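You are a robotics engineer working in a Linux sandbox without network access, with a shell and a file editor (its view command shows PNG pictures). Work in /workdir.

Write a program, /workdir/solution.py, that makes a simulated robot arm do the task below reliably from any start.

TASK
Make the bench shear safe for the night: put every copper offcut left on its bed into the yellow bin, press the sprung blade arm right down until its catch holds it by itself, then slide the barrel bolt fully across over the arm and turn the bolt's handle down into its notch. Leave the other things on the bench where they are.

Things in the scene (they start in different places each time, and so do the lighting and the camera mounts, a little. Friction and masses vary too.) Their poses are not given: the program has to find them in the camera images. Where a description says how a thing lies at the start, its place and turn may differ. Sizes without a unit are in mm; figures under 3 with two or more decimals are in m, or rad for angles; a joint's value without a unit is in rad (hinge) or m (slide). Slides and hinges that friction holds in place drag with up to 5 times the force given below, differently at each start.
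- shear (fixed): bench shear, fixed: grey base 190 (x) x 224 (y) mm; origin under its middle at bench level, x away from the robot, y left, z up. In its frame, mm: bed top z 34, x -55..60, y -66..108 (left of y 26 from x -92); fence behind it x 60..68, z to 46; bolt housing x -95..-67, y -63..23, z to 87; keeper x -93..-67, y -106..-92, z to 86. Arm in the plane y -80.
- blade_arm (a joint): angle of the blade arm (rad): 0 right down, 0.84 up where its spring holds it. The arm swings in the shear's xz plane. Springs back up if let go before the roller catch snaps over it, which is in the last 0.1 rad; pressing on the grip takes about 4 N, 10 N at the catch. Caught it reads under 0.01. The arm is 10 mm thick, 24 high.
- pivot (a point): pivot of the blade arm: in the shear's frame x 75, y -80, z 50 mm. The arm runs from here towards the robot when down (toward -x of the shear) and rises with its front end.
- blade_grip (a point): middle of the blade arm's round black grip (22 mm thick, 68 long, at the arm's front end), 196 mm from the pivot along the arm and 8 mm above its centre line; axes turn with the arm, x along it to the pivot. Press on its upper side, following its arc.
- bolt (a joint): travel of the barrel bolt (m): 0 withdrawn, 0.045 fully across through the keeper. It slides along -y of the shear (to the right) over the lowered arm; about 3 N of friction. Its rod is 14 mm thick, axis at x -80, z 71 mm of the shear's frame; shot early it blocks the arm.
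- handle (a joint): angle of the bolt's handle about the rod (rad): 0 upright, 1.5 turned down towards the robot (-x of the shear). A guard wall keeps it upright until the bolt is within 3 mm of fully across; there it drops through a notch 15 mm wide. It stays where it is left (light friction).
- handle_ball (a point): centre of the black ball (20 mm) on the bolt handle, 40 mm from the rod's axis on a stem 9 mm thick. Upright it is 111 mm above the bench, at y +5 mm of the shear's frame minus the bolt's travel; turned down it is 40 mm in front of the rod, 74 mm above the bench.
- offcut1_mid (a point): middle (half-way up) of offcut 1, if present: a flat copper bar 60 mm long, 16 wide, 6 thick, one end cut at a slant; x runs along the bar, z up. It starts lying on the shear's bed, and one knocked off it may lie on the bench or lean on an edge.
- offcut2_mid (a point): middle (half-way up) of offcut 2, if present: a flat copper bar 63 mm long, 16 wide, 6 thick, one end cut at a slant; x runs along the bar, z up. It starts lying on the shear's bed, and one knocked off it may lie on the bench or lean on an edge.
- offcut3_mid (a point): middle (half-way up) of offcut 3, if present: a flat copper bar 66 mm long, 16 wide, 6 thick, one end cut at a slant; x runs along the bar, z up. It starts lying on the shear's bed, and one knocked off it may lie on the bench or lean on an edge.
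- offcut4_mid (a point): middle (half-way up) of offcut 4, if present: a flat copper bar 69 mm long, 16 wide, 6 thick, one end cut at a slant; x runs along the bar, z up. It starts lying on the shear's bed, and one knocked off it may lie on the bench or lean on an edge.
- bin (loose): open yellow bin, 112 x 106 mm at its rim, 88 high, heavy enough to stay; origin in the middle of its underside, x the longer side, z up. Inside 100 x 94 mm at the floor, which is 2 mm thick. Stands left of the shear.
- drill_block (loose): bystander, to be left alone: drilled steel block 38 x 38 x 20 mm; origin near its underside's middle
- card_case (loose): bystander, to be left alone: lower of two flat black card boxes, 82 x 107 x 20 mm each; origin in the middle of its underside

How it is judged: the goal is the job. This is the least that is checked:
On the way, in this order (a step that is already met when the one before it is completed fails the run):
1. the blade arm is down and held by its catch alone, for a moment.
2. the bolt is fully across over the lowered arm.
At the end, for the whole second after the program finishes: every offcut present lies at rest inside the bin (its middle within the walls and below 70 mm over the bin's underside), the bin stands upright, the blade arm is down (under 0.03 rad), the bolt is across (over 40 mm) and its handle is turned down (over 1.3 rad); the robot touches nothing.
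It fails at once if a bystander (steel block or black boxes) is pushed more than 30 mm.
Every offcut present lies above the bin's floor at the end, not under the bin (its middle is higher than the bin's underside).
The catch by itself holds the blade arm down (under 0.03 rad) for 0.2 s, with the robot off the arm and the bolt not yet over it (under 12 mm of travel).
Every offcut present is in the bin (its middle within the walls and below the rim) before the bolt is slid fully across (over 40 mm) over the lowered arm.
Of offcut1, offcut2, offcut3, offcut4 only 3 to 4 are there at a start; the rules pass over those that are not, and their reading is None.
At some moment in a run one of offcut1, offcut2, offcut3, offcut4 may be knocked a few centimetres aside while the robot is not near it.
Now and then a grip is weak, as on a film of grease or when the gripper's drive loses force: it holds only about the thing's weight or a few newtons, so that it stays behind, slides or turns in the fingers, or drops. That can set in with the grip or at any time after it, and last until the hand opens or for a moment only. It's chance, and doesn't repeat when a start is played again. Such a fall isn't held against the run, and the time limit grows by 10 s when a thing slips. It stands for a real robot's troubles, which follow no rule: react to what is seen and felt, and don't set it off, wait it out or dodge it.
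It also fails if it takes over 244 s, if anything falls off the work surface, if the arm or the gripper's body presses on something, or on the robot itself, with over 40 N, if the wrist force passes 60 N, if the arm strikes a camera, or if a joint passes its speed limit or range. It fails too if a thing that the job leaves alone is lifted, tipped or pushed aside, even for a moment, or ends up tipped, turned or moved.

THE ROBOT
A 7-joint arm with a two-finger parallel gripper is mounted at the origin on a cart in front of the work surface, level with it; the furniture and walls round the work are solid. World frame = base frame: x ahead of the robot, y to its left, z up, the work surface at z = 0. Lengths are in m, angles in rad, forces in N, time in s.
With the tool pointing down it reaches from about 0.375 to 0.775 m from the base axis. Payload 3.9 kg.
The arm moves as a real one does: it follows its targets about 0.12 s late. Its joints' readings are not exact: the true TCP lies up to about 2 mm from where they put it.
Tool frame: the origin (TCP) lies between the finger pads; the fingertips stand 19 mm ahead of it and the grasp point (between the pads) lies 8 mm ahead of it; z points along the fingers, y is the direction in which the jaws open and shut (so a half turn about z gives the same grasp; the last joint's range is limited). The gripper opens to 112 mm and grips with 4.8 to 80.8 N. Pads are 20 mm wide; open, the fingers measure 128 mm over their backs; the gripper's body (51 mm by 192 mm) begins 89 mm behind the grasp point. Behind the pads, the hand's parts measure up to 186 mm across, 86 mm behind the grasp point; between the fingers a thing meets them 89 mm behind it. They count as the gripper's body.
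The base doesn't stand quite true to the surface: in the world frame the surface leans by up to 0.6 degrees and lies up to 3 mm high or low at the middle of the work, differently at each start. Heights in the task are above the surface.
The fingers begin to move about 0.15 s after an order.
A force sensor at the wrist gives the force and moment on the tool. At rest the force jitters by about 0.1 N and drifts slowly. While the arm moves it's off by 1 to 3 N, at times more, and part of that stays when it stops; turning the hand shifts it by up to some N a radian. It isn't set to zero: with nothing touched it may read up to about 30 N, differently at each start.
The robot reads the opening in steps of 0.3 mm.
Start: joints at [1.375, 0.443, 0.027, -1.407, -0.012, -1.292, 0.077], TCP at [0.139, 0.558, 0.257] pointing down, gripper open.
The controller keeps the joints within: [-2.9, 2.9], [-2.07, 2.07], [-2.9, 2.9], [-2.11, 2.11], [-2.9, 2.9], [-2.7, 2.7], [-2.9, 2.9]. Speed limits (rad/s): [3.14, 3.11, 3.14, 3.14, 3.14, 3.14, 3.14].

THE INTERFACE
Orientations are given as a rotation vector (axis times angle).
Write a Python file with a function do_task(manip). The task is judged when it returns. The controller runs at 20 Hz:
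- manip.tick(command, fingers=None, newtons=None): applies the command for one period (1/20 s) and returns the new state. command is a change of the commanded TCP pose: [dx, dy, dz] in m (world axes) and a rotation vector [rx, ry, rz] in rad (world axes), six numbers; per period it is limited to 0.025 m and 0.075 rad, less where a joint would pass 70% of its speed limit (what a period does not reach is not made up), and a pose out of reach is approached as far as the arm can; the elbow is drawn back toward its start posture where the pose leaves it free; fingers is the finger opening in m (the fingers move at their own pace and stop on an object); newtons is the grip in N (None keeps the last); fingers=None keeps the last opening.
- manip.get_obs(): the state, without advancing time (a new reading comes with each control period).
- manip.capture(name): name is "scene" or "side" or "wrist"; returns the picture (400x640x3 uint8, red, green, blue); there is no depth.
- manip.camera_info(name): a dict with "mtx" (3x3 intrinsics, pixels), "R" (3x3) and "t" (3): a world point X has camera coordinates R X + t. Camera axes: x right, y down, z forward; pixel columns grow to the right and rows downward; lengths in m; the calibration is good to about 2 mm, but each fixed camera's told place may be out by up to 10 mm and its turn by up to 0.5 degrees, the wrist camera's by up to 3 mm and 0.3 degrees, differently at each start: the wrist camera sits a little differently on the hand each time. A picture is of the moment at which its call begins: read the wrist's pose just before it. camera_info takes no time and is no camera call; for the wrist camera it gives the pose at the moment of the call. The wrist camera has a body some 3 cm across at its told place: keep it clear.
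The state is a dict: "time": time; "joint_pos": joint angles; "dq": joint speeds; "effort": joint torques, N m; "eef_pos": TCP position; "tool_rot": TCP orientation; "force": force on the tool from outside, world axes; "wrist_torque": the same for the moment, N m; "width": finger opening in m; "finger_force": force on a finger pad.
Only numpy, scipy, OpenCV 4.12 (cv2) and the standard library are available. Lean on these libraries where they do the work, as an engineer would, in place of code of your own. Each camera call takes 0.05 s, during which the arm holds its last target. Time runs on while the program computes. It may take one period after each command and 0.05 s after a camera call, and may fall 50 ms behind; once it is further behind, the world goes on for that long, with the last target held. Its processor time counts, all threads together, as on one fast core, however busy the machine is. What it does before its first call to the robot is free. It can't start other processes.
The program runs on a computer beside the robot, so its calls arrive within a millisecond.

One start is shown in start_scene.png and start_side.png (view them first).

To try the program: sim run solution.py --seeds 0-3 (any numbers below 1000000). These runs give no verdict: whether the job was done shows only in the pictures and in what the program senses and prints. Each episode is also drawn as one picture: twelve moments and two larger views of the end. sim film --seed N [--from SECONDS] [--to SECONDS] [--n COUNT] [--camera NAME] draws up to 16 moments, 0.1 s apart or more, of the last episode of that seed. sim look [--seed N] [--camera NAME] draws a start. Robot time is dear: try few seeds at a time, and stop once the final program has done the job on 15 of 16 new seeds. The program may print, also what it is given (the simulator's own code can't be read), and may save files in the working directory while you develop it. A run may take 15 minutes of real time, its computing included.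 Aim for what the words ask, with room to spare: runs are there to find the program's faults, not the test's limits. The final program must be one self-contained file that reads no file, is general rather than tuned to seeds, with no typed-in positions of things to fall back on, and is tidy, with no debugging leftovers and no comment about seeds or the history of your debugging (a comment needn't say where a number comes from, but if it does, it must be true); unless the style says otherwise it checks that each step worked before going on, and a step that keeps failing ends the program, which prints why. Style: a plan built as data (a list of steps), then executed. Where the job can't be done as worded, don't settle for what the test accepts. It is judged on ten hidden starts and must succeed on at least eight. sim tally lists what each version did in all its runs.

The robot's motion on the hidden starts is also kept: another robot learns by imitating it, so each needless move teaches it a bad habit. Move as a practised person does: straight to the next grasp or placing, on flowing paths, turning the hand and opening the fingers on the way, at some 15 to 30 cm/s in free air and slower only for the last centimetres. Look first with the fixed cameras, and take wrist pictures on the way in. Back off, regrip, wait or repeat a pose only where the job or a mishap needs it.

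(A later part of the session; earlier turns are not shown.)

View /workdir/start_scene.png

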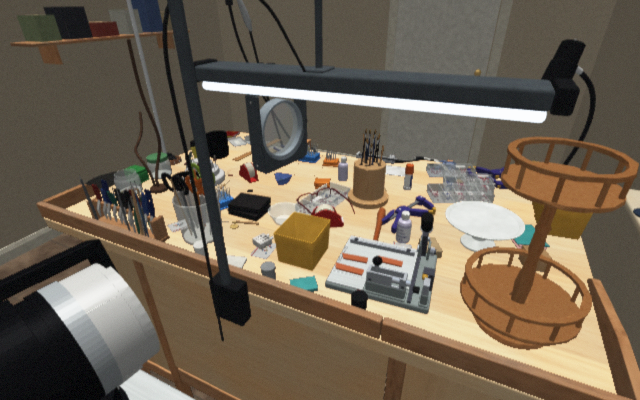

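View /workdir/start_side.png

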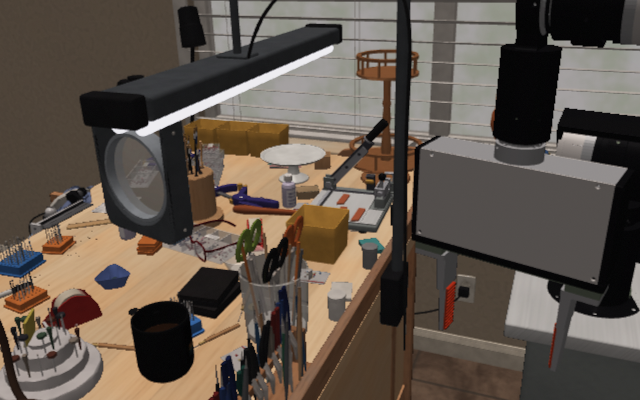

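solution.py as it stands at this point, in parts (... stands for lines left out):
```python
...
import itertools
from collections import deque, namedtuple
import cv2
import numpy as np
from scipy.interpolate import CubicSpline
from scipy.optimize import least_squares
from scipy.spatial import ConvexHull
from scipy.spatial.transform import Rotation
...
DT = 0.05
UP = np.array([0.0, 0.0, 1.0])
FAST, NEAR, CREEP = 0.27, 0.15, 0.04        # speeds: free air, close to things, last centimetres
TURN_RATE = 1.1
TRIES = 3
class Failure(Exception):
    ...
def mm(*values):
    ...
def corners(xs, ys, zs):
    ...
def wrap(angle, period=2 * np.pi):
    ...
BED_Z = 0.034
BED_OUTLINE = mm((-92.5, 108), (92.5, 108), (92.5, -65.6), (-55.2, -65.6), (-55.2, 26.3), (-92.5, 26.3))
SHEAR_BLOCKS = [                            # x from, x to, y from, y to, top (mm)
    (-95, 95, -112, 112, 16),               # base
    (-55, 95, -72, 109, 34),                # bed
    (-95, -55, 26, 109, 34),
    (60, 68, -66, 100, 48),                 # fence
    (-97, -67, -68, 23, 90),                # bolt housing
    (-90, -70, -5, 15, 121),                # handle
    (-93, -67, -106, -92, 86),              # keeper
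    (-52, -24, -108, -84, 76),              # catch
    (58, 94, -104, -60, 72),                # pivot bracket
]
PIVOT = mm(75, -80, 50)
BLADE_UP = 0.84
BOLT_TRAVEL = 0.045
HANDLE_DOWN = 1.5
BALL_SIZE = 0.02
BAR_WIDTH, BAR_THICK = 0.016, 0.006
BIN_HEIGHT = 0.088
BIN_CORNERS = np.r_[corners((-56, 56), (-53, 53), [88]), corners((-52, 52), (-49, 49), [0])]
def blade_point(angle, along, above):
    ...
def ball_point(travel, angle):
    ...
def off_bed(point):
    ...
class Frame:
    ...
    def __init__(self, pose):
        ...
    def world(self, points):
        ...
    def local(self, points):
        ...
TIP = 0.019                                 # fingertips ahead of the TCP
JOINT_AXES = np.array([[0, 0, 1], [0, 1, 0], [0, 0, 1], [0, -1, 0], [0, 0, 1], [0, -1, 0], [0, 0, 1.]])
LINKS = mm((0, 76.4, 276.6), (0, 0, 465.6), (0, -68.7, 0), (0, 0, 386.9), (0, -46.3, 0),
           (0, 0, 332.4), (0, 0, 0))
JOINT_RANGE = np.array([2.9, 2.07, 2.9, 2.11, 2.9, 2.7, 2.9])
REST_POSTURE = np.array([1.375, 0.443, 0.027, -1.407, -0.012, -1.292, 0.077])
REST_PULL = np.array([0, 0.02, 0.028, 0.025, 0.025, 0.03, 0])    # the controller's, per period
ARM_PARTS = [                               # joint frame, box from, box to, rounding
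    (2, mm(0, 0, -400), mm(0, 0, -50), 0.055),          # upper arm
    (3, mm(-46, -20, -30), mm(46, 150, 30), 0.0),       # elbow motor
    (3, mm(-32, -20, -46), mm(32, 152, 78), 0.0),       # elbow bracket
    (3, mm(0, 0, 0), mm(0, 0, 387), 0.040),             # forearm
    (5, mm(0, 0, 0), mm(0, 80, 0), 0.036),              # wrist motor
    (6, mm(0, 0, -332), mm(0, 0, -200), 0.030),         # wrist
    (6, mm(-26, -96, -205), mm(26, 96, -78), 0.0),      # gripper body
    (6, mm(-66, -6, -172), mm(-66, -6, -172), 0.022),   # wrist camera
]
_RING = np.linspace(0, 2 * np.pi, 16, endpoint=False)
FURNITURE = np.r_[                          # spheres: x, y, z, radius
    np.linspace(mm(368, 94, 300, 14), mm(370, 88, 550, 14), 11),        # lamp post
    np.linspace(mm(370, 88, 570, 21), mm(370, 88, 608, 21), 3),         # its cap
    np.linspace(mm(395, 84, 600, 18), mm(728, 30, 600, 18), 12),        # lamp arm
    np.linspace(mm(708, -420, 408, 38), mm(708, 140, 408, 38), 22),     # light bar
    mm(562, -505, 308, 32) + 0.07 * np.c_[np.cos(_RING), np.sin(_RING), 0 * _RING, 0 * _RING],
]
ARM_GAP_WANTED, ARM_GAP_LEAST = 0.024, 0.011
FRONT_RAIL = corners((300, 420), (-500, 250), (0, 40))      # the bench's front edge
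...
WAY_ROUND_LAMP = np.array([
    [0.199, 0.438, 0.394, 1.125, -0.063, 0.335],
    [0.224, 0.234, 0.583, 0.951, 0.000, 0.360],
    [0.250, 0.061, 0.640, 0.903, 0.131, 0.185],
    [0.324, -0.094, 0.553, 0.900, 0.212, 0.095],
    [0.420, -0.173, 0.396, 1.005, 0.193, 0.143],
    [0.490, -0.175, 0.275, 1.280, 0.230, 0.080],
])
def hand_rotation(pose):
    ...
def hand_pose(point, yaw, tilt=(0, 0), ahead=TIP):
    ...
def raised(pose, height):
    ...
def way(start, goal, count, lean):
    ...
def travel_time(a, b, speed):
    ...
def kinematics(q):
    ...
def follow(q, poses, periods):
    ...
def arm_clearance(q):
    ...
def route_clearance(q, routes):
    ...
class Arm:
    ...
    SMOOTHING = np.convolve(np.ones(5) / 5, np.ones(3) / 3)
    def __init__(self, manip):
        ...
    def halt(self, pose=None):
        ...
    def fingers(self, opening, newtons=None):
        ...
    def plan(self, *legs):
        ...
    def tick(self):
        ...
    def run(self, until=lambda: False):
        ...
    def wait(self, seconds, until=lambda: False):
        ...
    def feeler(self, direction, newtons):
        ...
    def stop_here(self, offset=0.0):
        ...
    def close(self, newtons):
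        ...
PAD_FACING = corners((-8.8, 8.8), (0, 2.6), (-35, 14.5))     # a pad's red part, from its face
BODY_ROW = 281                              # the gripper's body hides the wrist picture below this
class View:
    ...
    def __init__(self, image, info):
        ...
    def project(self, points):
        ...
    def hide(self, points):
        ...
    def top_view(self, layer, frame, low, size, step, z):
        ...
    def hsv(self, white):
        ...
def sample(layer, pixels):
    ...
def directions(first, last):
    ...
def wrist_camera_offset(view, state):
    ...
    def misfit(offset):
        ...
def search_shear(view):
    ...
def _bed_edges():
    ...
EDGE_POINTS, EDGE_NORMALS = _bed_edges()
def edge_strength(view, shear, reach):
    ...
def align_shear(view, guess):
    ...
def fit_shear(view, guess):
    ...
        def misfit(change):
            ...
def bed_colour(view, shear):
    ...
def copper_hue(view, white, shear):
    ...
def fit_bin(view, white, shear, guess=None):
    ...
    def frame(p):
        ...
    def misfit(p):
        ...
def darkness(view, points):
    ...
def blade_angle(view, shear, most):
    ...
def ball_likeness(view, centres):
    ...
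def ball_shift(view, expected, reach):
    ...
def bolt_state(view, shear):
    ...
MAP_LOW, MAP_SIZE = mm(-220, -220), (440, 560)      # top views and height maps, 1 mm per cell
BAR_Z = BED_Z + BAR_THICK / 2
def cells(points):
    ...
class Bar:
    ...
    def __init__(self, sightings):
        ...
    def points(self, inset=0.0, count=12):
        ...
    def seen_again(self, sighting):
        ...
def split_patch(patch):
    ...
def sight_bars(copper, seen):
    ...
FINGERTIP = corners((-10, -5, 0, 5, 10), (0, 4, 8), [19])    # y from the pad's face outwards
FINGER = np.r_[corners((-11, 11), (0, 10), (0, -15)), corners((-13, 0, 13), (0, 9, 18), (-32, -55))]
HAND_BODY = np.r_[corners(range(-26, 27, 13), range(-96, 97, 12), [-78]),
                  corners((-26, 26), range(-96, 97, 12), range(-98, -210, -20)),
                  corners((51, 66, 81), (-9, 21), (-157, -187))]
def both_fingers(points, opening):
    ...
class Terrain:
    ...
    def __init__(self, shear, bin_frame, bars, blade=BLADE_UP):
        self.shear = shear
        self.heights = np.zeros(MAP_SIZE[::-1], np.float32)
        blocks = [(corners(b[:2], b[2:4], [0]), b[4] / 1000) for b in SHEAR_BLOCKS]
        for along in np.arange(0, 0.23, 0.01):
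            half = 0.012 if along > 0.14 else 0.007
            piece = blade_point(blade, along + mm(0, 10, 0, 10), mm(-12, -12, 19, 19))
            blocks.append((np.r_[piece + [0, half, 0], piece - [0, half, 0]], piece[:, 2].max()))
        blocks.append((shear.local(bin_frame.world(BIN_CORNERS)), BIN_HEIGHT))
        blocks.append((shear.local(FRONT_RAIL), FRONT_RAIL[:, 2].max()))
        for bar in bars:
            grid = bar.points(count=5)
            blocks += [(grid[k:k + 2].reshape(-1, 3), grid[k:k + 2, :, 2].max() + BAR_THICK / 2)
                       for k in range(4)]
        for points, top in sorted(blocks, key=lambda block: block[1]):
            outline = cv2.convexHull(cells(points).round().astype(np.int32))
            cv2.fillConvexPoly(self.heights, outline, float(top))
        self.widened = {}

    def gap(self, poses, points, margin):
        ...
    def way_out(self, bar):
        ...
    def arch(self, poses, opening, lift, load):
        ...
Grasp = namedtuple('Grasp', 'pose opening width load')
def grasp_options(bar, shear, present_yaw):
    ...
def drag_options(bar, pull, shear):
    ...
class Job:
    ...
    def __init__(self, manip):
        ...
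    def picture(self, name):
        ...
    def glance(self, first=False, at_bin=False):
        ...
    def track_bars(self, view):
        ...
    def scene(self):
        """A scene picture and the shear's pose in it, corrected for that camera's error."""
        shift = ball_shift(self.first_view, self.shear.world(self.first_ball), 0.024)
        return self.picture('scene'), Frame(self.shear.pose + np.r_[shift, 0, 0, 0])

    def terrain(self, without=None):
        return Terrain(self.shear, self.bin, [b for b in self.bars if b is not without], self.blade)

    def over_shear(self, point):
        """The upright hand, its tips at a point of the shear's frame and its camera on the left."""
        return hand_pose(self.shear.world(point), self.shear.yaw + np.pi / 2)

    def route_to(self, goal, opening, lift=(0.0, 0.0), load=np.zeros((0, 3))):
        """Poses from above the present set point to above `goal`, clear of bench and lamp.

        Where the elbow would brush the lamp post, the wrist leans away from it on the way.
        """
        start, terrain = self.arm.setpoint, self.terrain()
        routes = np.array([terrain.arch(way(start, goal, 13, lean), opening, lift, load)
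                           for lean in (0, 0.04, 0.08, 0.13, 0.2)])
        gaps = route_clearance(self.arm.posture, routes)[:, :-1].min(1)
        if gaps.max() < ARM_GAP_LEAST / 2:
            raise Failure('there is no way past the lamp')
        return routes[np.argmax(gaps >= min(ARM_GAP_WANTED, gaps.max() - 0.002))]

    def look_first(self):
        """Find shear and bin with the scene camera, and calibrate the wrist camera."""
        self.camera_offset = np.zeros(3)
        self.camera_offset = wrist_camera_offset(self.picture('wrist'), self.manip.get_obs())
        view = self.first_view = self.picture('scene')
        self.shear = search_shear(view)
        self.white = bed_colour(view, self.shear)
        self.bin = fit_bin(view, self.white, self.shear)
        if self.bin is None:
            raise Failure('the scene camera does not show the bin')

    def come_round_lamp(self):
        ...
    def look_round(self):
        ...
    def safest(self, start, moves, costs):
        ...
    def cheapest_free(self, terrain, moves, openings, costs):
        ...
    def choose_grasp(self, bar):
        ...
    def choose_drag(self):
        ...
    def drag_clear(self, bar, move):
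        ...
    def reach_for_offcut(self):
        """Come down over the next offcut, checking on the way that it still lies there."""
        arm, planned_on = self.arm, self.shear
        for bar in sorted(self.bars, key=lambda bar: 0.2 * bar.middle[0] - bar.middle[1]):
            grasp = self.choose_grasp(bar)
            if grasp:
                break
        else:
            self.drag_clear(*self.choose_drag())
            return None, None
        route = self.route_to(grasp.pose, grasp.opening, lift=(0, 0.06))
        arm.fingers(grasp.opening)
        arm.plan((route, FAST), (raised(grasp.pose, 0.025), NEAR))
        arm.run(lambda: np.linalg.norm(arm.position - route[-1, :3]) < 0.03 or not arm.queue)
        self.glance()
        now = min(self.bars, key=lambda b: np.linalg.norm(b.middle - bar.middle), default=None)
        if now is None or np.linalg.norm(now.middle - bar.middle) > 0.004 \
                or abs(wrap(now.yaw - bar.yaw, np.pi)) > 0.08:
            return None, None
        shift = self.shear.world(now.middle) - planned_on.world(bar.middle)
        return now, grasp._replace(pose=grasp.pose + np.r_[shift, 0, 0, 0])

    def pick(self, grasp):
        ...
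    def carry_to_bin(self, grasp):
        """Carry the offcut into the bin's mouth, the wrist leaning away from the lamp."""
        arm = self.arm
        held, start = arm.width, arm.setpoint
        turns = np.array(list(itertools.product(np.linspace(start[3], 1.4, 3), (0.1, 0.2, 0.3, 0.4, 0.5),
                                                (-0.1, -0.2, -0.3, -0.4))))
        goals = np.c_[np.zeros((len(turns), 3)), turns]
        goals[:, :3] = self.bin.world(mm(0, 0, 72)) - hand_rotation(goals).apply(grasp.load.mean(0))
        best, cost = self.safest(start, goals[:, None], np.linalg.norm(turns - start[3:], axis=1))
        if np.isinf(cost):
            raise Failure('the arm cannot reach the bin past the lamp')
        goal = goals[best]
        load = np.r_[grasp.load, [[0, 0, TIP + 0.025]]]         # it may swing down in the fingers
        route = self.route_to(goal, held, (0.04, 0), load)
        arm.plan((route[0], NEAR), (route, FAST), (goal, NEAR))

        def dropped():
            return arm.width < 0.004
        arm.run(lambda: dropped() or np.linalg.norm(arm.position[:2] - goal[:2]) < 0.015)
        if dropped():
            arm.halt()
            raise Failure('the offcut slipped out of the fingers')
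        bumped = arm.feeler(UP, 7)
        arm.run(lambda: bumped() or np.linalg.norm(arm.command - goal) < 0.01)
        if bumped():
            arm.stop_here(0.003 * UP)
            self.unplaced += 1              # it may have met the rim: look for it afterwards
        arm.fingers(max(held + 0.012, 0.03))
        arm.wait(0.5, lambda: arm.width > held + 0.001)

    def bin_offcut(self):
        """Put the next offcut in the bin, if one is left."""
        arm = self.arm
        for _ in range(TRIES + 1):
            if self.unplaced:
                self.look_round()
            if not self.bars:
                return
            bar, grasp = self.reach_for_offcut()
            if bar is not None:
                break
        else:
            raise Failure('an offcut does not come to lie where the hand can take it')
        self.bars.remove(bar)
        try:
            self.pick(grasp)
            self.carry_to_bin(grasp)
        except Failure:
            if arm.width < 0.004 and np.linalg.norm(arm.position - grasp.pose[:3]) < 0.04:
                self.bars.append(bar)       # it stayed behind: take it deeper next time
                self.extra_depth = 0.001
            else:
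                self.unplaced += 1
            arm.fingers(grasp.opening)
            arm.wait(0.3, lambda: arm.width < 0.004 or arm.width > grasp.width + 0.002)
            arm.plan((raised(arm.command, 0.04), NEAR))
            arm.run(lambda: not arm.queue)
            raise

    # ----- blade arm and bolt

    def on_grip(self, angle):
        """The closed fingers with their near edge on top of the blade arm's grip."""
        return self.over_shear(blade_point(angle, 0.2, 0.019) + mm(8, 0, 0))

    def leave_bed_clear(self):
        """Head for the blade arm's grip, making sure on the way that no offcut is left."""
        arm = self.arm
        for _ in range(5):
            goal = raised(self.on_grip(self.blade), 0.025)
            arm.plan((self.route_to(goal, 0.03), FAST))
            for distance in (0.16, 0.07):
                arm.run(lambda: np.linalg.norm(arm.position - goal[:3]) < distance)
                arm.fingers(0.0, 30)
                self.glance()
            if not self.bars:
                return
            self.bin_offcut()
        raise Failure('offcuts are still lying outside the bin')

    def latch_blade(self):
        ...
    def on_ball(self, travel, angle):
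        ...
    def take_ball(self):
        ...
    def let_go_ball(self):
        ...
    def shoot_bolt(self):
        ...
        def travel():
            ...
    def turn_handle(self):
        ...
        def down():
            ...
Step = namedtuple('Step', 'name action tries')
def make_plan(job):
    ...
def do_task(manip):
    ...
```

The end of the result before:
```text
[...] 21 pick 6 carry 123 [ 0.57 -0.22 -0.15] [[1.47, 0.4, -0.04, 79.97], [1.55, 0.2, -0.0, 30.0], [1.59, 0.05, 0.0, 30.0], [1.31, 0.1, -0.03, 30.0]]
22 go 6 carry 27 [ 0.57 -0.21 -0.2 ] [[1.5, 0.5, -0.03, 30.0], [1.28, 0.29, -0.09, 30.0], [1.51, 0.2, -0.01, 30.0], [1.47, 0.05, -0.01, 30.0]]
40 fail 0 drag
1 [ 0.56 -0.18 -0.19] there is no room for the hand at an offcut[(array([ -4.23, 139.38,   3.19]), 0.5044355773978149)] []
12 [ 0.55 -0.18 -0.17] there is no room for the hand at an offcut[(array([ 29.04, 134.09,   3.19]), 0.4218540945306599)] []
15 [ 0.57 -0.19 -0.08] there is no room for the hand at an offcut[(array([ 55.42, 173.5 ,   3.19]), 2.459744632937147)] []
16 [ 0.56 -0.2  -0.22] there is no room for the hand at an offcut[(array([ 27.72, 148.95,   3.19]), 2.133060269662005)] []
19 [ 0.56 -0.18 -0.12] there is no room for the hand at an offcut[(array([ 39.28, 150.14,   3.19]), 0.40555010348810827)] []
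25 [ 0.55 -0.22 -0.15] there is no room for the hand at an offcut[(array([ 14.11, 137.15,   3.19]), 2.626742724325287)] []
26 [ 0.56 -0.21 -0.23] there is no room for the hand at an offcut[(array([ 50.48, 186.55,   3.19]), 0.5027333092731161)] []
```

```bash
cd /workdir && cat > e8.py <<'EOF'
exec(open('ed.py').read())
between("        gaps = route_clearance(self.arm.posture, routes)[:, :-1]","    def look_first",'''        gaps = route_clearance(self.arm.posture, np.insert(routes, 0, start, axis=1))[:, :-1]
        shortfall = np.linalg.norm(np.maximum(ARM_GAP_WANTED - gaps, 0), axis=1)
        best = np.argmax(shortfall < shortfall.min() + 0.002)
        if gaps[best].min() < 0.003:
            raise Failure('there is no way past the lamp')
        return routes[best]

''')
between("    def on_grip(","    def leave_bed_clear",'''    def on_grip(self, angle):
        """The closed fingers with their near edge on top of the blade arm's grip.

        While the arm is up the hand leans back a little, which keeps its body from the light bar.
        """
        return self.over_shear(blade_point(angle, 0.2, 0.019) + mm(8, 0, 0), back=0.1 * angle)

''')
between("    def over_shear(","    def route_to",'''    def over_shear(self, point, back=0.0):
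        """The hand, its tips at a point of the shear's frame and its camera on the left."""
        return hand_pose(self.shear.world(point), self.shear.yaw + np.pi / 2,
                         -back * self.shear.rot[:2, 1])

''')
save()
EOF
python3 e8.py;  export OMP_NUM_THREADS=1 OPENBLAS_NUM_THREADS=1; python3 mc.py 0 240 | cut -c1-200; for m in 1; do python3 mc.py $m 160 | cut -c1-200|head -20; done
cat > scen.py <<'EOF'
SCEN={0:('drop',85)}
EOF
sim run dev3.py --seeds 12 2>&1 | grep -v drawn
```

```text
arm [12.75 17.85 20.29 21.46 24.95]
body [ 5.62  6.22  9.24 11.08 13.26]
time [25.4  25.7  26.2  26.63 28.25]
cpu [41.6  43.31 46.6  53.12 79.41]
13 pick 12 carry 225 [ 0.56 -0.2   0.27] [[1.78, 0.2, 0.04, 30.0], [1.74, 0.25, 0.04, 30.0], [2.0, 0.05, 0.02, 30.0], [1.99, 0.09, 0.04, 30.0]]
16 pick 11 carry 72 [ 0.57 -0.22 -0.15] [[1.34, 0.24, -0.06, 30.0], [1.32, 0.24, -0.06, 30.0], [1.53, 0.05, -0.0, 30.0], [1.61, 0.0, 0.0, 30.0]]
16 pick 12 carry 117 [ 0.57 -0.22  0.06] [[1.5, 0.25, -0.02, 30.0], [1.43, 0.25, -0.04, 30.0], [1.69, 0.05, 0.01, 30.0], [1.79, 0.05, 0.01, 30.0]]
17 pick 10 carry 174 [ 0.57 -0.19  0.23] [[1.79, 0.29, 0.06, 30.0], [1.74, 0.34, 0.06, 30.0], [1.85, 0.1, 0.03, 23.0], [1.75, 0.11, -0.02, 30.0]]
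17 pick 12 carry 153 [ 0.57 -0.2  -0.21] [[1.53, 0.35, -0.01, 30.0], [1.19, 0.28, -0.11, 30.0], [1.31, 0.1, -0.03, 30.0], [1.52, 0.05, -0.0, 30.0]]
21  6 carry 123 [ 0.57 -0.22 -0.15] [[1.55, 0.2, -0.0, 30.0], [1.55, 0.2, -0.0, 30.0], [1.59, 0.05, 0.0, 30.0], [1.31, 0.1, -0.03, 30.0]]
23 pick 6 carry 235 [ 0.56 -0.22 -0.23] [[1.38, 0.29, -0.06, 30.0], [1.53, 0.2, -0.01, 30.0], [1.25, 0.09, -0.03, 30.0], [1.5, 0.05, -0.0, 30.0]]
22 pick 6 carry 102 [ 0.55 -0.2   0.17] [[1.94, 0.19, 0.07, 30.0], [1.86, 0.29, 0.08, 30.0], [1.91, 0.09, 0.03, 30.0], [1.73, 0.15, 0.02, 30.0]]
0 fail 0 drag
arm [ 7.24 15.64 20.25 21.2  23.67]
body [-2.79  0.55  6.88  9.49 13.21]
time [16.75 25.7  26.35 26.83 37.7 ]
cpu [38.63 40.45 45.43 53.03 77.84]
7 pick 10 carry 110 [ 0.57 -0.2   0.11] [[1.52, 0.25, -0.01, 30.0], [1.51, 0.3, -0.02, 30.0], [1.66, 0.1, 0.01, 30.0], [1.79, 0.0, 0.0, 30.0]]
9 pick 11 carry 124 [ 0.57 -0.19  0.25] [[1.8, 0.24, 0.06, 30.0], [1.84, 0.34, 0.09, 30.0], [2.12, 0.11, 0.02, 30.0], [1.89, 0.14, 0.05, 30.0]]
10 pick 6 carry 56 [ 0.57 -0.22  0.26] [[1.87, 0.19, 0.06, 30.0], [1.98, 0.18, 0.08, 30.0], [1.77, 0.05, 0.01, 30.0], [1.65, 0.0, -0.04, 23.0]]
10 pick 11 carry 153 [ 0.57 -0.2  -0.21] [[1.53, 0.35, -0.01, 30.0], [1.19, 0.28, -0.11, 30.0], [1.52, 0.05, -0.0, 30.0], [1.54, 0.0, 0.0, 23.0]]
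12 pick 13 carry 88 [ 0.55 -0.19  0.1 ] [[1.56, 0.3, -0.0, 30.0], [1.72, 0.3, 0.04, 30.0], [1.84, 0.1, 0.03, 30.0], [1.83, 0.1, 0.03, 30.0]]
21 pick -3 drag 21 [ 0.57 -0.2   0.11] [[1.69, 0.25, 0.03, 30.0], [1.7, 0.3, 0.04, 30.0], [1.57, 0.15, 0.0, 30.0], [-16.07, 19.15, 0.0, -1.0], [1.63, 0.1, -0.03, 30.0]]
22 go -2 drag 14 [ 0.57 -0.21  0.11] [[1.67, 0.25, 0.02, 30.0], [1.56, 0.25, -0.0, 30.0], [1.57, 0.1, 0.0, 30.0], [-12.5, 21.65, 0.0, -1.0], [1.3, 0.09, -0.07, 30.0]]
19 pick -1 drag 6 [ 0.56 -0.21 -0.07] [[1.57, 0.25, 0.0, 30.0], [1.3, 0.29, -0.08, 30.0], [1.32, 0.1, -0.02, 30.0], [-12.5, 21.65, 0.0, -1.0], [1.33, 0.1, -0.02, 30.0]]
4 fail 26 drag
56 [ 0.57 -0.22  0.26] there is no way past the lamp[] []
82 [ 0.58 -0.18 -0.15] there is no way past the lamp[] []
145 [ 0.56 -0.21  0.2 ] there is no room for the hand at an offcut[(array([ 46.32, -44.63,  37.  ]), 1.5315231327812524)] []
157 [ 0.55 -0.18 -0.06] there is no room for the hand at an offcut[(array([-38.7 , -54.27,  36.56]), 1.4980997841214494)] []
seed 12: stopped at 15.32 s: the force at the wrist passed 60 N (15.32 s)
  peaks (forces smoothed over 0.04 s; joint_speed as a share of its limit): {'wrist_N': 60.27, 'joint_speed': 0.32}
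  printed:
    7.3 drop [-47.8626  87.4093 100.8717]
    bin offcut 1 (if there is one): the offcut slipped out of the fingers
    8.2 look_round 4
    
    Over: ended
    
    During handling of the above exception, another exception occurred:
    
    Traceback (most recent call last):
      File "/workdir/dev.py", line 25, in do_task
        try:S.do_task(g)
            ~~~~~~~~~^^^
      File "/workdir/solution.py", line 1219, in do_task
        step.action()
        ~~~~~~~~~~~^^
      File "/workdir/solution.py", line 1049, in bin_offcut
        bar, grasp = self.reach_for_offcut()
                     ~~~~~~~~~~~~~~~~~~~~~^^
      File "/workdir/solution.py", line 977, in reach_for_offcut
        grasp = self.choose_grasp(bar)
      File "/workdir/dev.py", line 21, in w
        o=m.get_obs();EV.append((n,t,o['time'],j.shear,j.bin,list(j.bars),j.camera_offset,len(g.P),j.unplaced,j.ball,j.blade,a if n=='pick' else None))
    Over: closed
    
    log 3906336030
1 run
```

```bash
cd /workdir && python3 an.py 3906336030;python3 an.py 3906336030 10.8 15.4 2; sim film --seed 12 --from 11.6 --to 15.3 --n 8 --camera wrist | tail -1
```

```text
min clear 0.017431839160455164 15.3 gaps []
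look_first 0.00 0.10 [0. 0.] 0.84 
   3.6 glance [ 557.2 -182.2    2.6 -162.8    0.1   -0.9] 0 [[-31.0, -9.0, 37.0], [19.0, -4.0, 37.0], [-49.0, 69.0, 37.0], [2.0, 75.0, 37.0]]
   4.1 glance [ 557.4 -182.6    2.8 -160.3    0.3   -1.7] 0 [[-31.0, -8.0, 37.0], [19.0, -3.0, 37.0], [-49.0, 69.0, 37.0], [2.0, 75.0, 37.0]]
choose_grasp 4.55 4.65 [0. 0.] 0.84 
   5.5 glance [ 559.4 -184.1    1.5 -160.6    0.1   -1.5] 0 [[-31.0, -8.0, 37.0], [19.0, -3.0, 37.0], [-49.0, 69.0, 37.0], [2.0, 75.0, 37.0]]
pick 5.65 6.75 [0. 0.] 0.84 [ 525.2  -96.8   57.4 1315.2  338.6  -88.5   30. ]
carry_to_bin 6.75 7.90 [0. 0.] 0.84 
   9.2 glance [ 559.1 -184.4    1.5 -162.6   -0.    -1.8] 0 [[-31.0, -9.0, 37.0], [2.0, 74.0, 37.0], [-27.0, 140.0, 12.0], [19.0, -3.0, 37.0]]
   9.5 glance [ 558.5 -184.5    0.7 -161.5    0.8   -2.4] 0 [[-31.0, -9.0, 37.0], [19.0, -4.0, 37.0], [2.0, 75.0, 37.0], [-27.0, 140.0, 7.0]]
look_round 8.20 9.65 [0. 0.] 0.84 
choose_grasp 9.65 10.30 [0. 0.] 0.84 
choose_grasp 10.30 10.35 [0. 0.] 0.84 
   11.2 glance [ 559.9 -184.4    0.2 -160.7    0.8   -2.4] 0 [[2.0, 75.0, 37.0], [-27.0, 140.0, 8.0], [-31.0, -9.0, 37.0], [19.0, -4.0, 37.0]]
pick 11.30 12.35 [0. 0.] 0.84 [ 571.7 -116.4   56.1 1289.   288.2  -83.4   30. ]
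carry_to_bin 12.35 13.90 [0. 0.] 0.84 
choose_grasp 13.90 14.40 [0. 0.] 0.84 
   15.0 glance [ 559.9 -184.4    0.2 -160.7    0.8   -2.4] 0 [[-27.0, 141.0, 4.0], [-31.0, -9.0, 37.0], [19.0, -4.0, 37.0]]
min clear 0.017431839160455164 15.3 gaps []
10.80 [-26.1  16.5 194.9] err [  3.8   8.1 -16.1] F [0. 0. 0.] w 30.0 ff 0.0 cl 41
10.90 [-19.7  30.  172.1] err [  4.1   8.3 -15.9] F [-1.1  1.2 -0.5] w 30.0 ff 0.0 cl 36
11.00 [-13.1  43.8 149.3] err [  4.2   8.4 -15.8] F [0.4 0.8 0.5] w 30.0 ff 0.0 cl 37
11.10 [ -6.7  56.9 126.8] err [  3.7   7.5 -15. ] F [-0.1  0.3 -0.6] w 30.0 ff 0.0 cl 29
11.25 [-1.2 70.1 97.7] err [ 1.7  2.1 -4.9] F [-0.8  1.1 -1.8] w 30.0 ff 0.0 cl 26
11.35 [-0.2 72.6 86.9] err [ 0.6  1.6 -9.1] F [-0.6  1.  -0.4] w 30.0 ff 0.0 cl 27
11.45 [ 0.7 73.9 74.5] err [-0.1  0.5 -8.7] F [-0.7  0.4 -0.5] w 30.0 ff 0.0 cl 28
11.55 [ 0.8 74.5 62.7] err [ 0.2  0.  -7.2] F [-0.6  0.4 -0.3] w 30.0 ff 0.0 cl 28
11.65 [ 1.2 74.8 53.1] err [ 0.3 -0.2 -5.7] F [-0.3  0.4 -0.3] w 30.0 ff 0.0 cl 29
11.75 [ 1.4 75.  45.9] err [ 0.2 -0.3 -3.9] F [-1.   0.8 -0.6] w 30.0 ff 0.0 cl 30
11.85 [ 1.5 75.1 41.4] err [ 0.1 -0.4 -2.3] F [-0.6  0.5 -0.8] w 30.0 ff 0.0 cl 30
11.95 [ 1.7 75.2 39.3] err [-0.1 -0.5 -1.4] F [-0.6  0.6 -0.5] w 30.0 ff 0.0 cl 30
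12.05 [ 1.8 75.4 38.7] err [-0.2 -0.7 -1. ] F [-0.5  0.4 -0.3] w 30.0 ff 0.0 cl 31
12.15 [ 1.9 75.7 38.6] err [-0.3 -0.9 -0.9] F [-0.4  0.5 -0.2] w 30.0 ff 0.0 cl 31
12.25 [ 1.9 75.9 38.5] err [-0.3 -1.2 -0.8] F [-0.5  0.4 -0.4] w 22.2 ff 0.0 cl 31
12.35 [ 1.9 75.9 38.4] err [-0.3 -1.1 -0.7] F [-0.4  1.   2. ] w 14.6 ff 25.0 cl 31
12.45 [ 1.9 75.8 38.4] err [-0.3 -1.1 -0.1] F [-0.7  1.2  4.2] w 14.6 ff 25.0 cl 31
12.55 [ 1.9 75.6 38.3] err [-0.3 -0.9  4.4] F [-0.5  1.7  6. ] w 14.6 ff 25.0 cl 32
12.65 [-1.2 75.6 41.2] err [ 2.6 -0.8 12. ] F [-0.2  0.3 -1.8] w 14.6 ff 25.0 cl 31
12.75 [-2.6 76.1 53.5] err [ 3.5  0.7 14.4] F [-0.7  0.7 -1.4] w 14.6 ff 25.0 cl 31
12.85 [-1.5 77.8 71.1] err [-0.1  7.8 12.2] F [-0.4 -1.4  0. ] w 14.6 ff 25.0 cl 30
12.95 [-1.2 88.4 90.1] err [-5.3 13.9  9.2] F [ 0.3 -0.5 -1.1] w 14.6 ff 25.0 cl 25
13.05 [ -5.2 105.5 107.3] err [-7.4 17.4  7.8] F [ 0.5  0.1 -0.5] w 14.6 ff 25.0 cl 27
13.15 [-11.2 126.4 121.8] err [-8.  18.7  4.6] F [ 0.   0.2 -0.6] w 14.6 ff 25.0 cl 38
13.25 [-19.7 149.3 131.2] err [-6.8 20.2  0.1] F [ 0.3 -0.4  0.2] w 14.6 ff 25.0 cl 47
13.35 [-26.8 173.1 134.2] err [-6.6 19.3 -4. ] F [ 0.3  1.4 -0.5] w 14.6 ff 25.0 cl 48
13.45 [-32.8 193.9 131.5] err [-5.  13.  -7.9] F [-0.9  1.5 -0.3] w 14.6 ff 25.0 cl 53
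13.55 [-35.8 206.3 124.7] err [ -3.3   5.5 -13.3] F [-0.9  1.3 -0. ] w 14.6 ff 25.0 cl 58
13.65 [-36.2 209.7 113.5] err [ -3.    2.3 -16.9] F [-1.   0.7 -0.7] w 14.6 ff 25.0 cl 56
13.75 [-36.4 210.   99.1] err [ -2.8   2.  -15.2] F [ 0.1 -0.  -0.7] w 14.6 ff 25.0 cl 55
13.85 [-37.7 210.8  86.1] err [-1.6  1.2 -9.2] F [-0.5  0.3 -1. ] w 14.6 ff 25.0 cl 52
13.95 [-38.7 211.2  78.8] err [-0.7  0.8 -3.7] F [-0.5  0.5 -0.7] w 22.4 ff 0.0 cl 47
14.05 [-38.8 211.4  76.9] err [-0.6  0.6 -1.7] F [-0.3  0.4 -0.2] w 29.0 ff 0.0 cl 45
14.15 [-38.8 212.2  76.7] err [-0.6 -0.2 -1.6] F [-0.3  0.7 -0.2] w 29.8 ff 0.0 cl 45
14.25 [-39.  213.1  76.5] err [-0.4 -1.  -1.4] F [-0.3  0.5 -0.4] w 30.0 ff 0.0 cl 45
14.35 [-39.2 213.7  76.3] err [-0.2 -1.7 -1.1] F [-0.4  0.4 -0.3] w 30.0 ff 0.0 cl 45
14.45 [-39.4 214.2  76.1] err [-0.1 -2.2 -0.9] F [-0.4  0.6 -0.4] w 30.0 ff 0.0 cl 45
14.55 [-39.4 214.   76. ] err [-0.  -2.   2.7] F [-0.4  0.6 -0.5] w 30.0 ff 0.0 cl 45
14.65 [-43.3 213.2  78.2] err [ 4.  -2.9 12.4] F [-1.6  0.8 -2.3] w 37.8 ff 0.0 cl 46
14.75 [-43.3 211.9  90.7] err [  5.7 -11.   13.5] F [-0.9  3.  -0.5] w 49.6 ff 0.0 cl 52
14.85 [-39.8 198.  103.2] err [  5.8 -16.8   7.3] F [-1.6  1.4 -1.3] w 62.1 ff 0.0 cl 53
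14.95 [-34.  177.3 110.7] err [  3.9 -18.7  -2.7] F [-0. -0.  1.] w 74.6 ff 0.0 cl 44
15.10 [-29.  150.5 102.5] err [ 1.2 -5.8 -3.3] F [-0.2 -0.9 -0.8] w 82.7 ff 0.0 cl 26
15.20 [-29.4 144.8  94.4] err [ 2.1 -4.5 -8.8] F [0.2 0.2 0.5] w 83.3 ff 0.0 cl 21
15.30 [-28.5 142.8  83.6] err [  1.1  -2.7 -12.9] F [ -7.2 -10.2  81.3] w 83.3 ff 40.4 cl 17
picture: /workdir/pics/part_1_12.png
```

```bash
cd /workdir && cat > e9.py <<'EOF'
exec(open('ed.py').read())
rep("blocks.append((shear.local(bin_frame.world(BIN_CORNERS)), BIN_HEIGHT))","blocks.append((shear.local(bin_frame.world(BIN_CORNERS * 1.12)), BIN_HEIGHT))     # to spare")
rep('''        arm.fingers(grasp.opening)
        arm.plan((route, FAST), (raised(grasp.pose, 0.025), NEAR))
''','''        arm.plan((route, FAST), (raised(grasp.pose, 0.025), NEAR))
        arm.wait(0.3)                       # leave the bin before the fingers spread
        arm.fingers(grasp.opening)
''')
rep('''> 0.08:
            return None, None''','''> 0.08:
            arm.queue.clear()
            return None, None''')
rep('''        goals[:, :3] = self.bin.world(mm(0, 0, 72)) - hand''','''        height = 0.072 if held < 0.03 else 0.092                # wide fingers stay over the rim
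        goals[:, :3] = self.bin.world(height * UP) - hand''')
save()
EOF
python3 e9.py; sim run dev3.py --seeds 12 2>&1 | grep -v drawn;  python3 an.py 3906336030
```

View /workdir/d/a.png

```text
seed 12: ran (39.05 s, 0.2 s of it while the program computed)
  peaks (forces smoothed over 0.04 s; joint_speed as a share of its limit): {'wrist_N': 30.92, 'joint_speed': 0.32}
  printed:
    7.3 drop [-47.8626  87.4093 100.8717]
    bin offcut 1 (if there is one): the offcut slipped out of the fingers
    8.2 look_round 4
    15.3 look_round 3
    18.4 drag [ 9.9996  2.5009 37.0001] 1.4834971919929516
    [[ 0.5627 -0.1844  0.0613  1.5363  0.12    0.    ]
     [ 0.5563 -0.1741  0.0614  1.5363  0.1439  0.    ]
     [ 0.55   -0.1638  0.0615  1.5363  0.1679  0.    ]]
    20.8 look_round 3
    24.1 drag [ 9.1369  7.3075 37.0001] 1.4367504786849827
    [[ 0.5664 -0.181   0.0606  1.2391  0.12   -0.12  ]
     [ 0.5619 -0.1698  0.0606  1.2391  0.1471 -0.12  ]
     [ 0.5575 -0.1586  0.0607  1.2391  0.1741 -0.12  ]]
    27.0 look_round 3
    bin offcut 4 (if there is one): there is no room for the hand at an offcut
    bin offcut 4 (if there is one): there is no room for the hand at an offcut
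    bin offcut 4 (if there is one): there is no room for the hand at an offcut
    bin offcut 4 (if there is one): there is no room for the hand at an offcut
    bin offcut 4 (if there is one): there is no room for the hand at an offcut
    Stopped: could not bin offcut 4 (if there is one).
    log 3906336030
1 run
min clear 0.023882674275334758 5.95 gaps []
look_first 0.00 0.10 [0. 0.] 0.84 
   3.6 glance [ 557.2 -182.2    2.6 -162.8    0.1   -0.9] 0 [[-31.0, -9.0, 37.0], [19.0, -4.0, 37.0], [-49.0, 69.0, 37.0], [2.0, 75.0, 37.0]]
   4.1 glance [ 557.4 -182.6    2.8 -160.3    0.3   -1.7] 0 [[-31.0, -8.0, 37.0], [19.0, -3.0, 37.0], [-49.0, 69.0, 37.0], [2.0, 75.0, 37.0]]
choose_grasp 4.55 4.65 [0. 0.] 0.84 
   5.5 glance [ 559.4 -184.1    1.5 -160.6    0.1   -1.5] 0 [[-31.0, -8.0, 37.0], [19.0, -3.0, 37.0], [-49.0, 69.0, 37.0], [2.0, 75.0, 37.0]]
pick 5.65 6.75 [0. 0.] 0.84 [ 525.2  -96.8   57.4 1315.2  338.6  -88.5   30. ]
carry_to_bin 6.75 7.90 [0. 0.] 0.84 
   9.2 glance [ 559.1 -184.4    1.5 -162.6   -0.    -1.8] 0 [[-31.0, -9.0, 37.0], [2.0, 74.0, 37.0], [-27.0, 140.0, 12.0], [19.0, -3.0, 37.0]]
   9.5 glance [ 558.5 -184.5    0.7 -161.5    0.8   -2.4] 0 [[-31.0, -9.0, 37.0], [19.0, -4.0, 37.0], [2.0, 75.0, 37.0], [-27.0, 140.0, 7.0]]
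look_round 8.20 9.65 [0. 0.] 0.84 
choose_grasp 9.65 9.95 [0. 0.] 0.84 
choose_grasp 9.95 10.05 [0. 0.] 0.84 
   10.8 glance [ 559.8 -184.4    0.2 -160.9    0.8   -2.4] 0 [[1.0, 75.0, 37.0], [-28.0, 140.0, 8.0], [-31.0, -9.0, 37.0], [19.0, -4.0, 37.0]]
pick 11.00 12.05 [0. 0.] 0.84 [ 571.6 -116.4   56.2 1289.   288.2  -83.4   30. ]
carry_to_bin 12.05 13.60 [0. 0.] 0.84 
choose_grasp 13.60 13.90 [0. 0.] 0.84 
choose_grasp 13.90 14.00 [0. 0.] 0.84 
   15.2 glance [ 559.5 -184.3    0.3 -160.7    0.5   -2.7] 1 [[-28.0, 140.0, 7.0], [19.0, -4.0, 37.0]]
   15.9 glance [ 559.  -184.2    0.8 -161.5    0.3   -3.6] 0 [[27.0, -7.0, 37.0], [10.0, 2.0, 37.0], [-28.0, 140.0, 7.0]]
   16.3 glance [ 558.4 -184.4    1.5 -163.7    0.2   -4. ] 0 [[27.0, -7.0, 37.0], [10.0, 3.0, 37.0], [-27.0, 139.0, 10.0]]
look_round 15.30 16.45 [0. 0.] 0.84 
choose_grasp 16.45 16.65 [0. 0.] 0.84 
choose_grasp 16.65 17.65 [0. 0.] 0.84 
choose_grasp 17.65 18.40 [0. 0.] 0.84 
   21.4 glance [ 559.1 -184.4    0.7 -161.6   -0.2   -4.4] 0 [[27.0, -3.0, 37.0], [9.0, 7.0, 37.0], [-28.0, 139.0, 11.0]]
   21.8 glance [ 558.7 -184.4    0.4 -160.9    0.6   -4.9] 0 [[27.0, -3.0, 37.0], [9.0, 7.0, 37.0], [-28.0, 140.0, 7.0]]
look_round 20.75 21.90 [0. 0.] 0.84 
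choose_grasp 21.90 22.10 [0. 0.] 0.84 
choose_grasp 22.10 23.25 [0. 0.] 0.84 
choose_grasp 23.25 24.05 [0. 0.] 0.84 
   27.6 glance [ 559.1 -184.3    0.5 -161.     0.3   -5.1] 0 [[1.0, 26.0, 37.0], [-28.0, 140.0, 7.0], [27.0, -3.0, 37.0]]
   28.0 glance [ 558.7 -184.3    1.2 -160.5    0.6   -5.1] 0 [[27.0, -3.0, 37.0], [1.0, 26.0, 37.0], [-27.0, 140.0, 9.0]]
look_round 27.00 28.15 [0. 0.] 0.84 
choose_grasp 28.15 28.40 [0. 0.] 0.84 
choose_grasp 28.40 28.45 [0. 0.] 0.84 
   29.2 glance [ 559.3 -184.4    0.4 -161.7    0.    -5.4] 0 [[-27.0, 139.0, 10.0], [27.0, -3.0, 37.0], [1.0, 26.0, 37.0]]
pick 29.35 30.35 [0. 0.] 0.84 [ 559.4 -171.9   57.1 1242.4  236.6  -80.6   23. ]
carry_to_bin 30.35 32.05 [0. 0.] 0.84 
choose_grasp 32.05 32.25 [0. 0.] 0.84 
choose_grasp 32.25 32.30 [0. 0.] 0.84 
   33.5 glance [ 559.3 -184.7    0.6 -162.7   -0.1   -5.8] 0 [[-27.0, 139.0, 9.0], [27.0, -3.0, 37.0]]
pick 33.60 34.65 [0. 0.] 0.84 [ 584.7 -194.9   55.9 1313.8  145.1  -38.1   30. ]
carry_to_bin 34.65 36.50 [0. 0.] 0.84 
choose_grasp 36.50 36.75 [0. 0.] 0.84 
choose_grasp 36.75 37.00 [0. 0.] 0.84 
choose_grasp 37.00 37.25 [0. 0.] 0.84 
choose_grasp 37.25 37.50 [0. 0.] 0.84 
choose_grasp 37.50 37.75 [0. 0.] 0.84
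```

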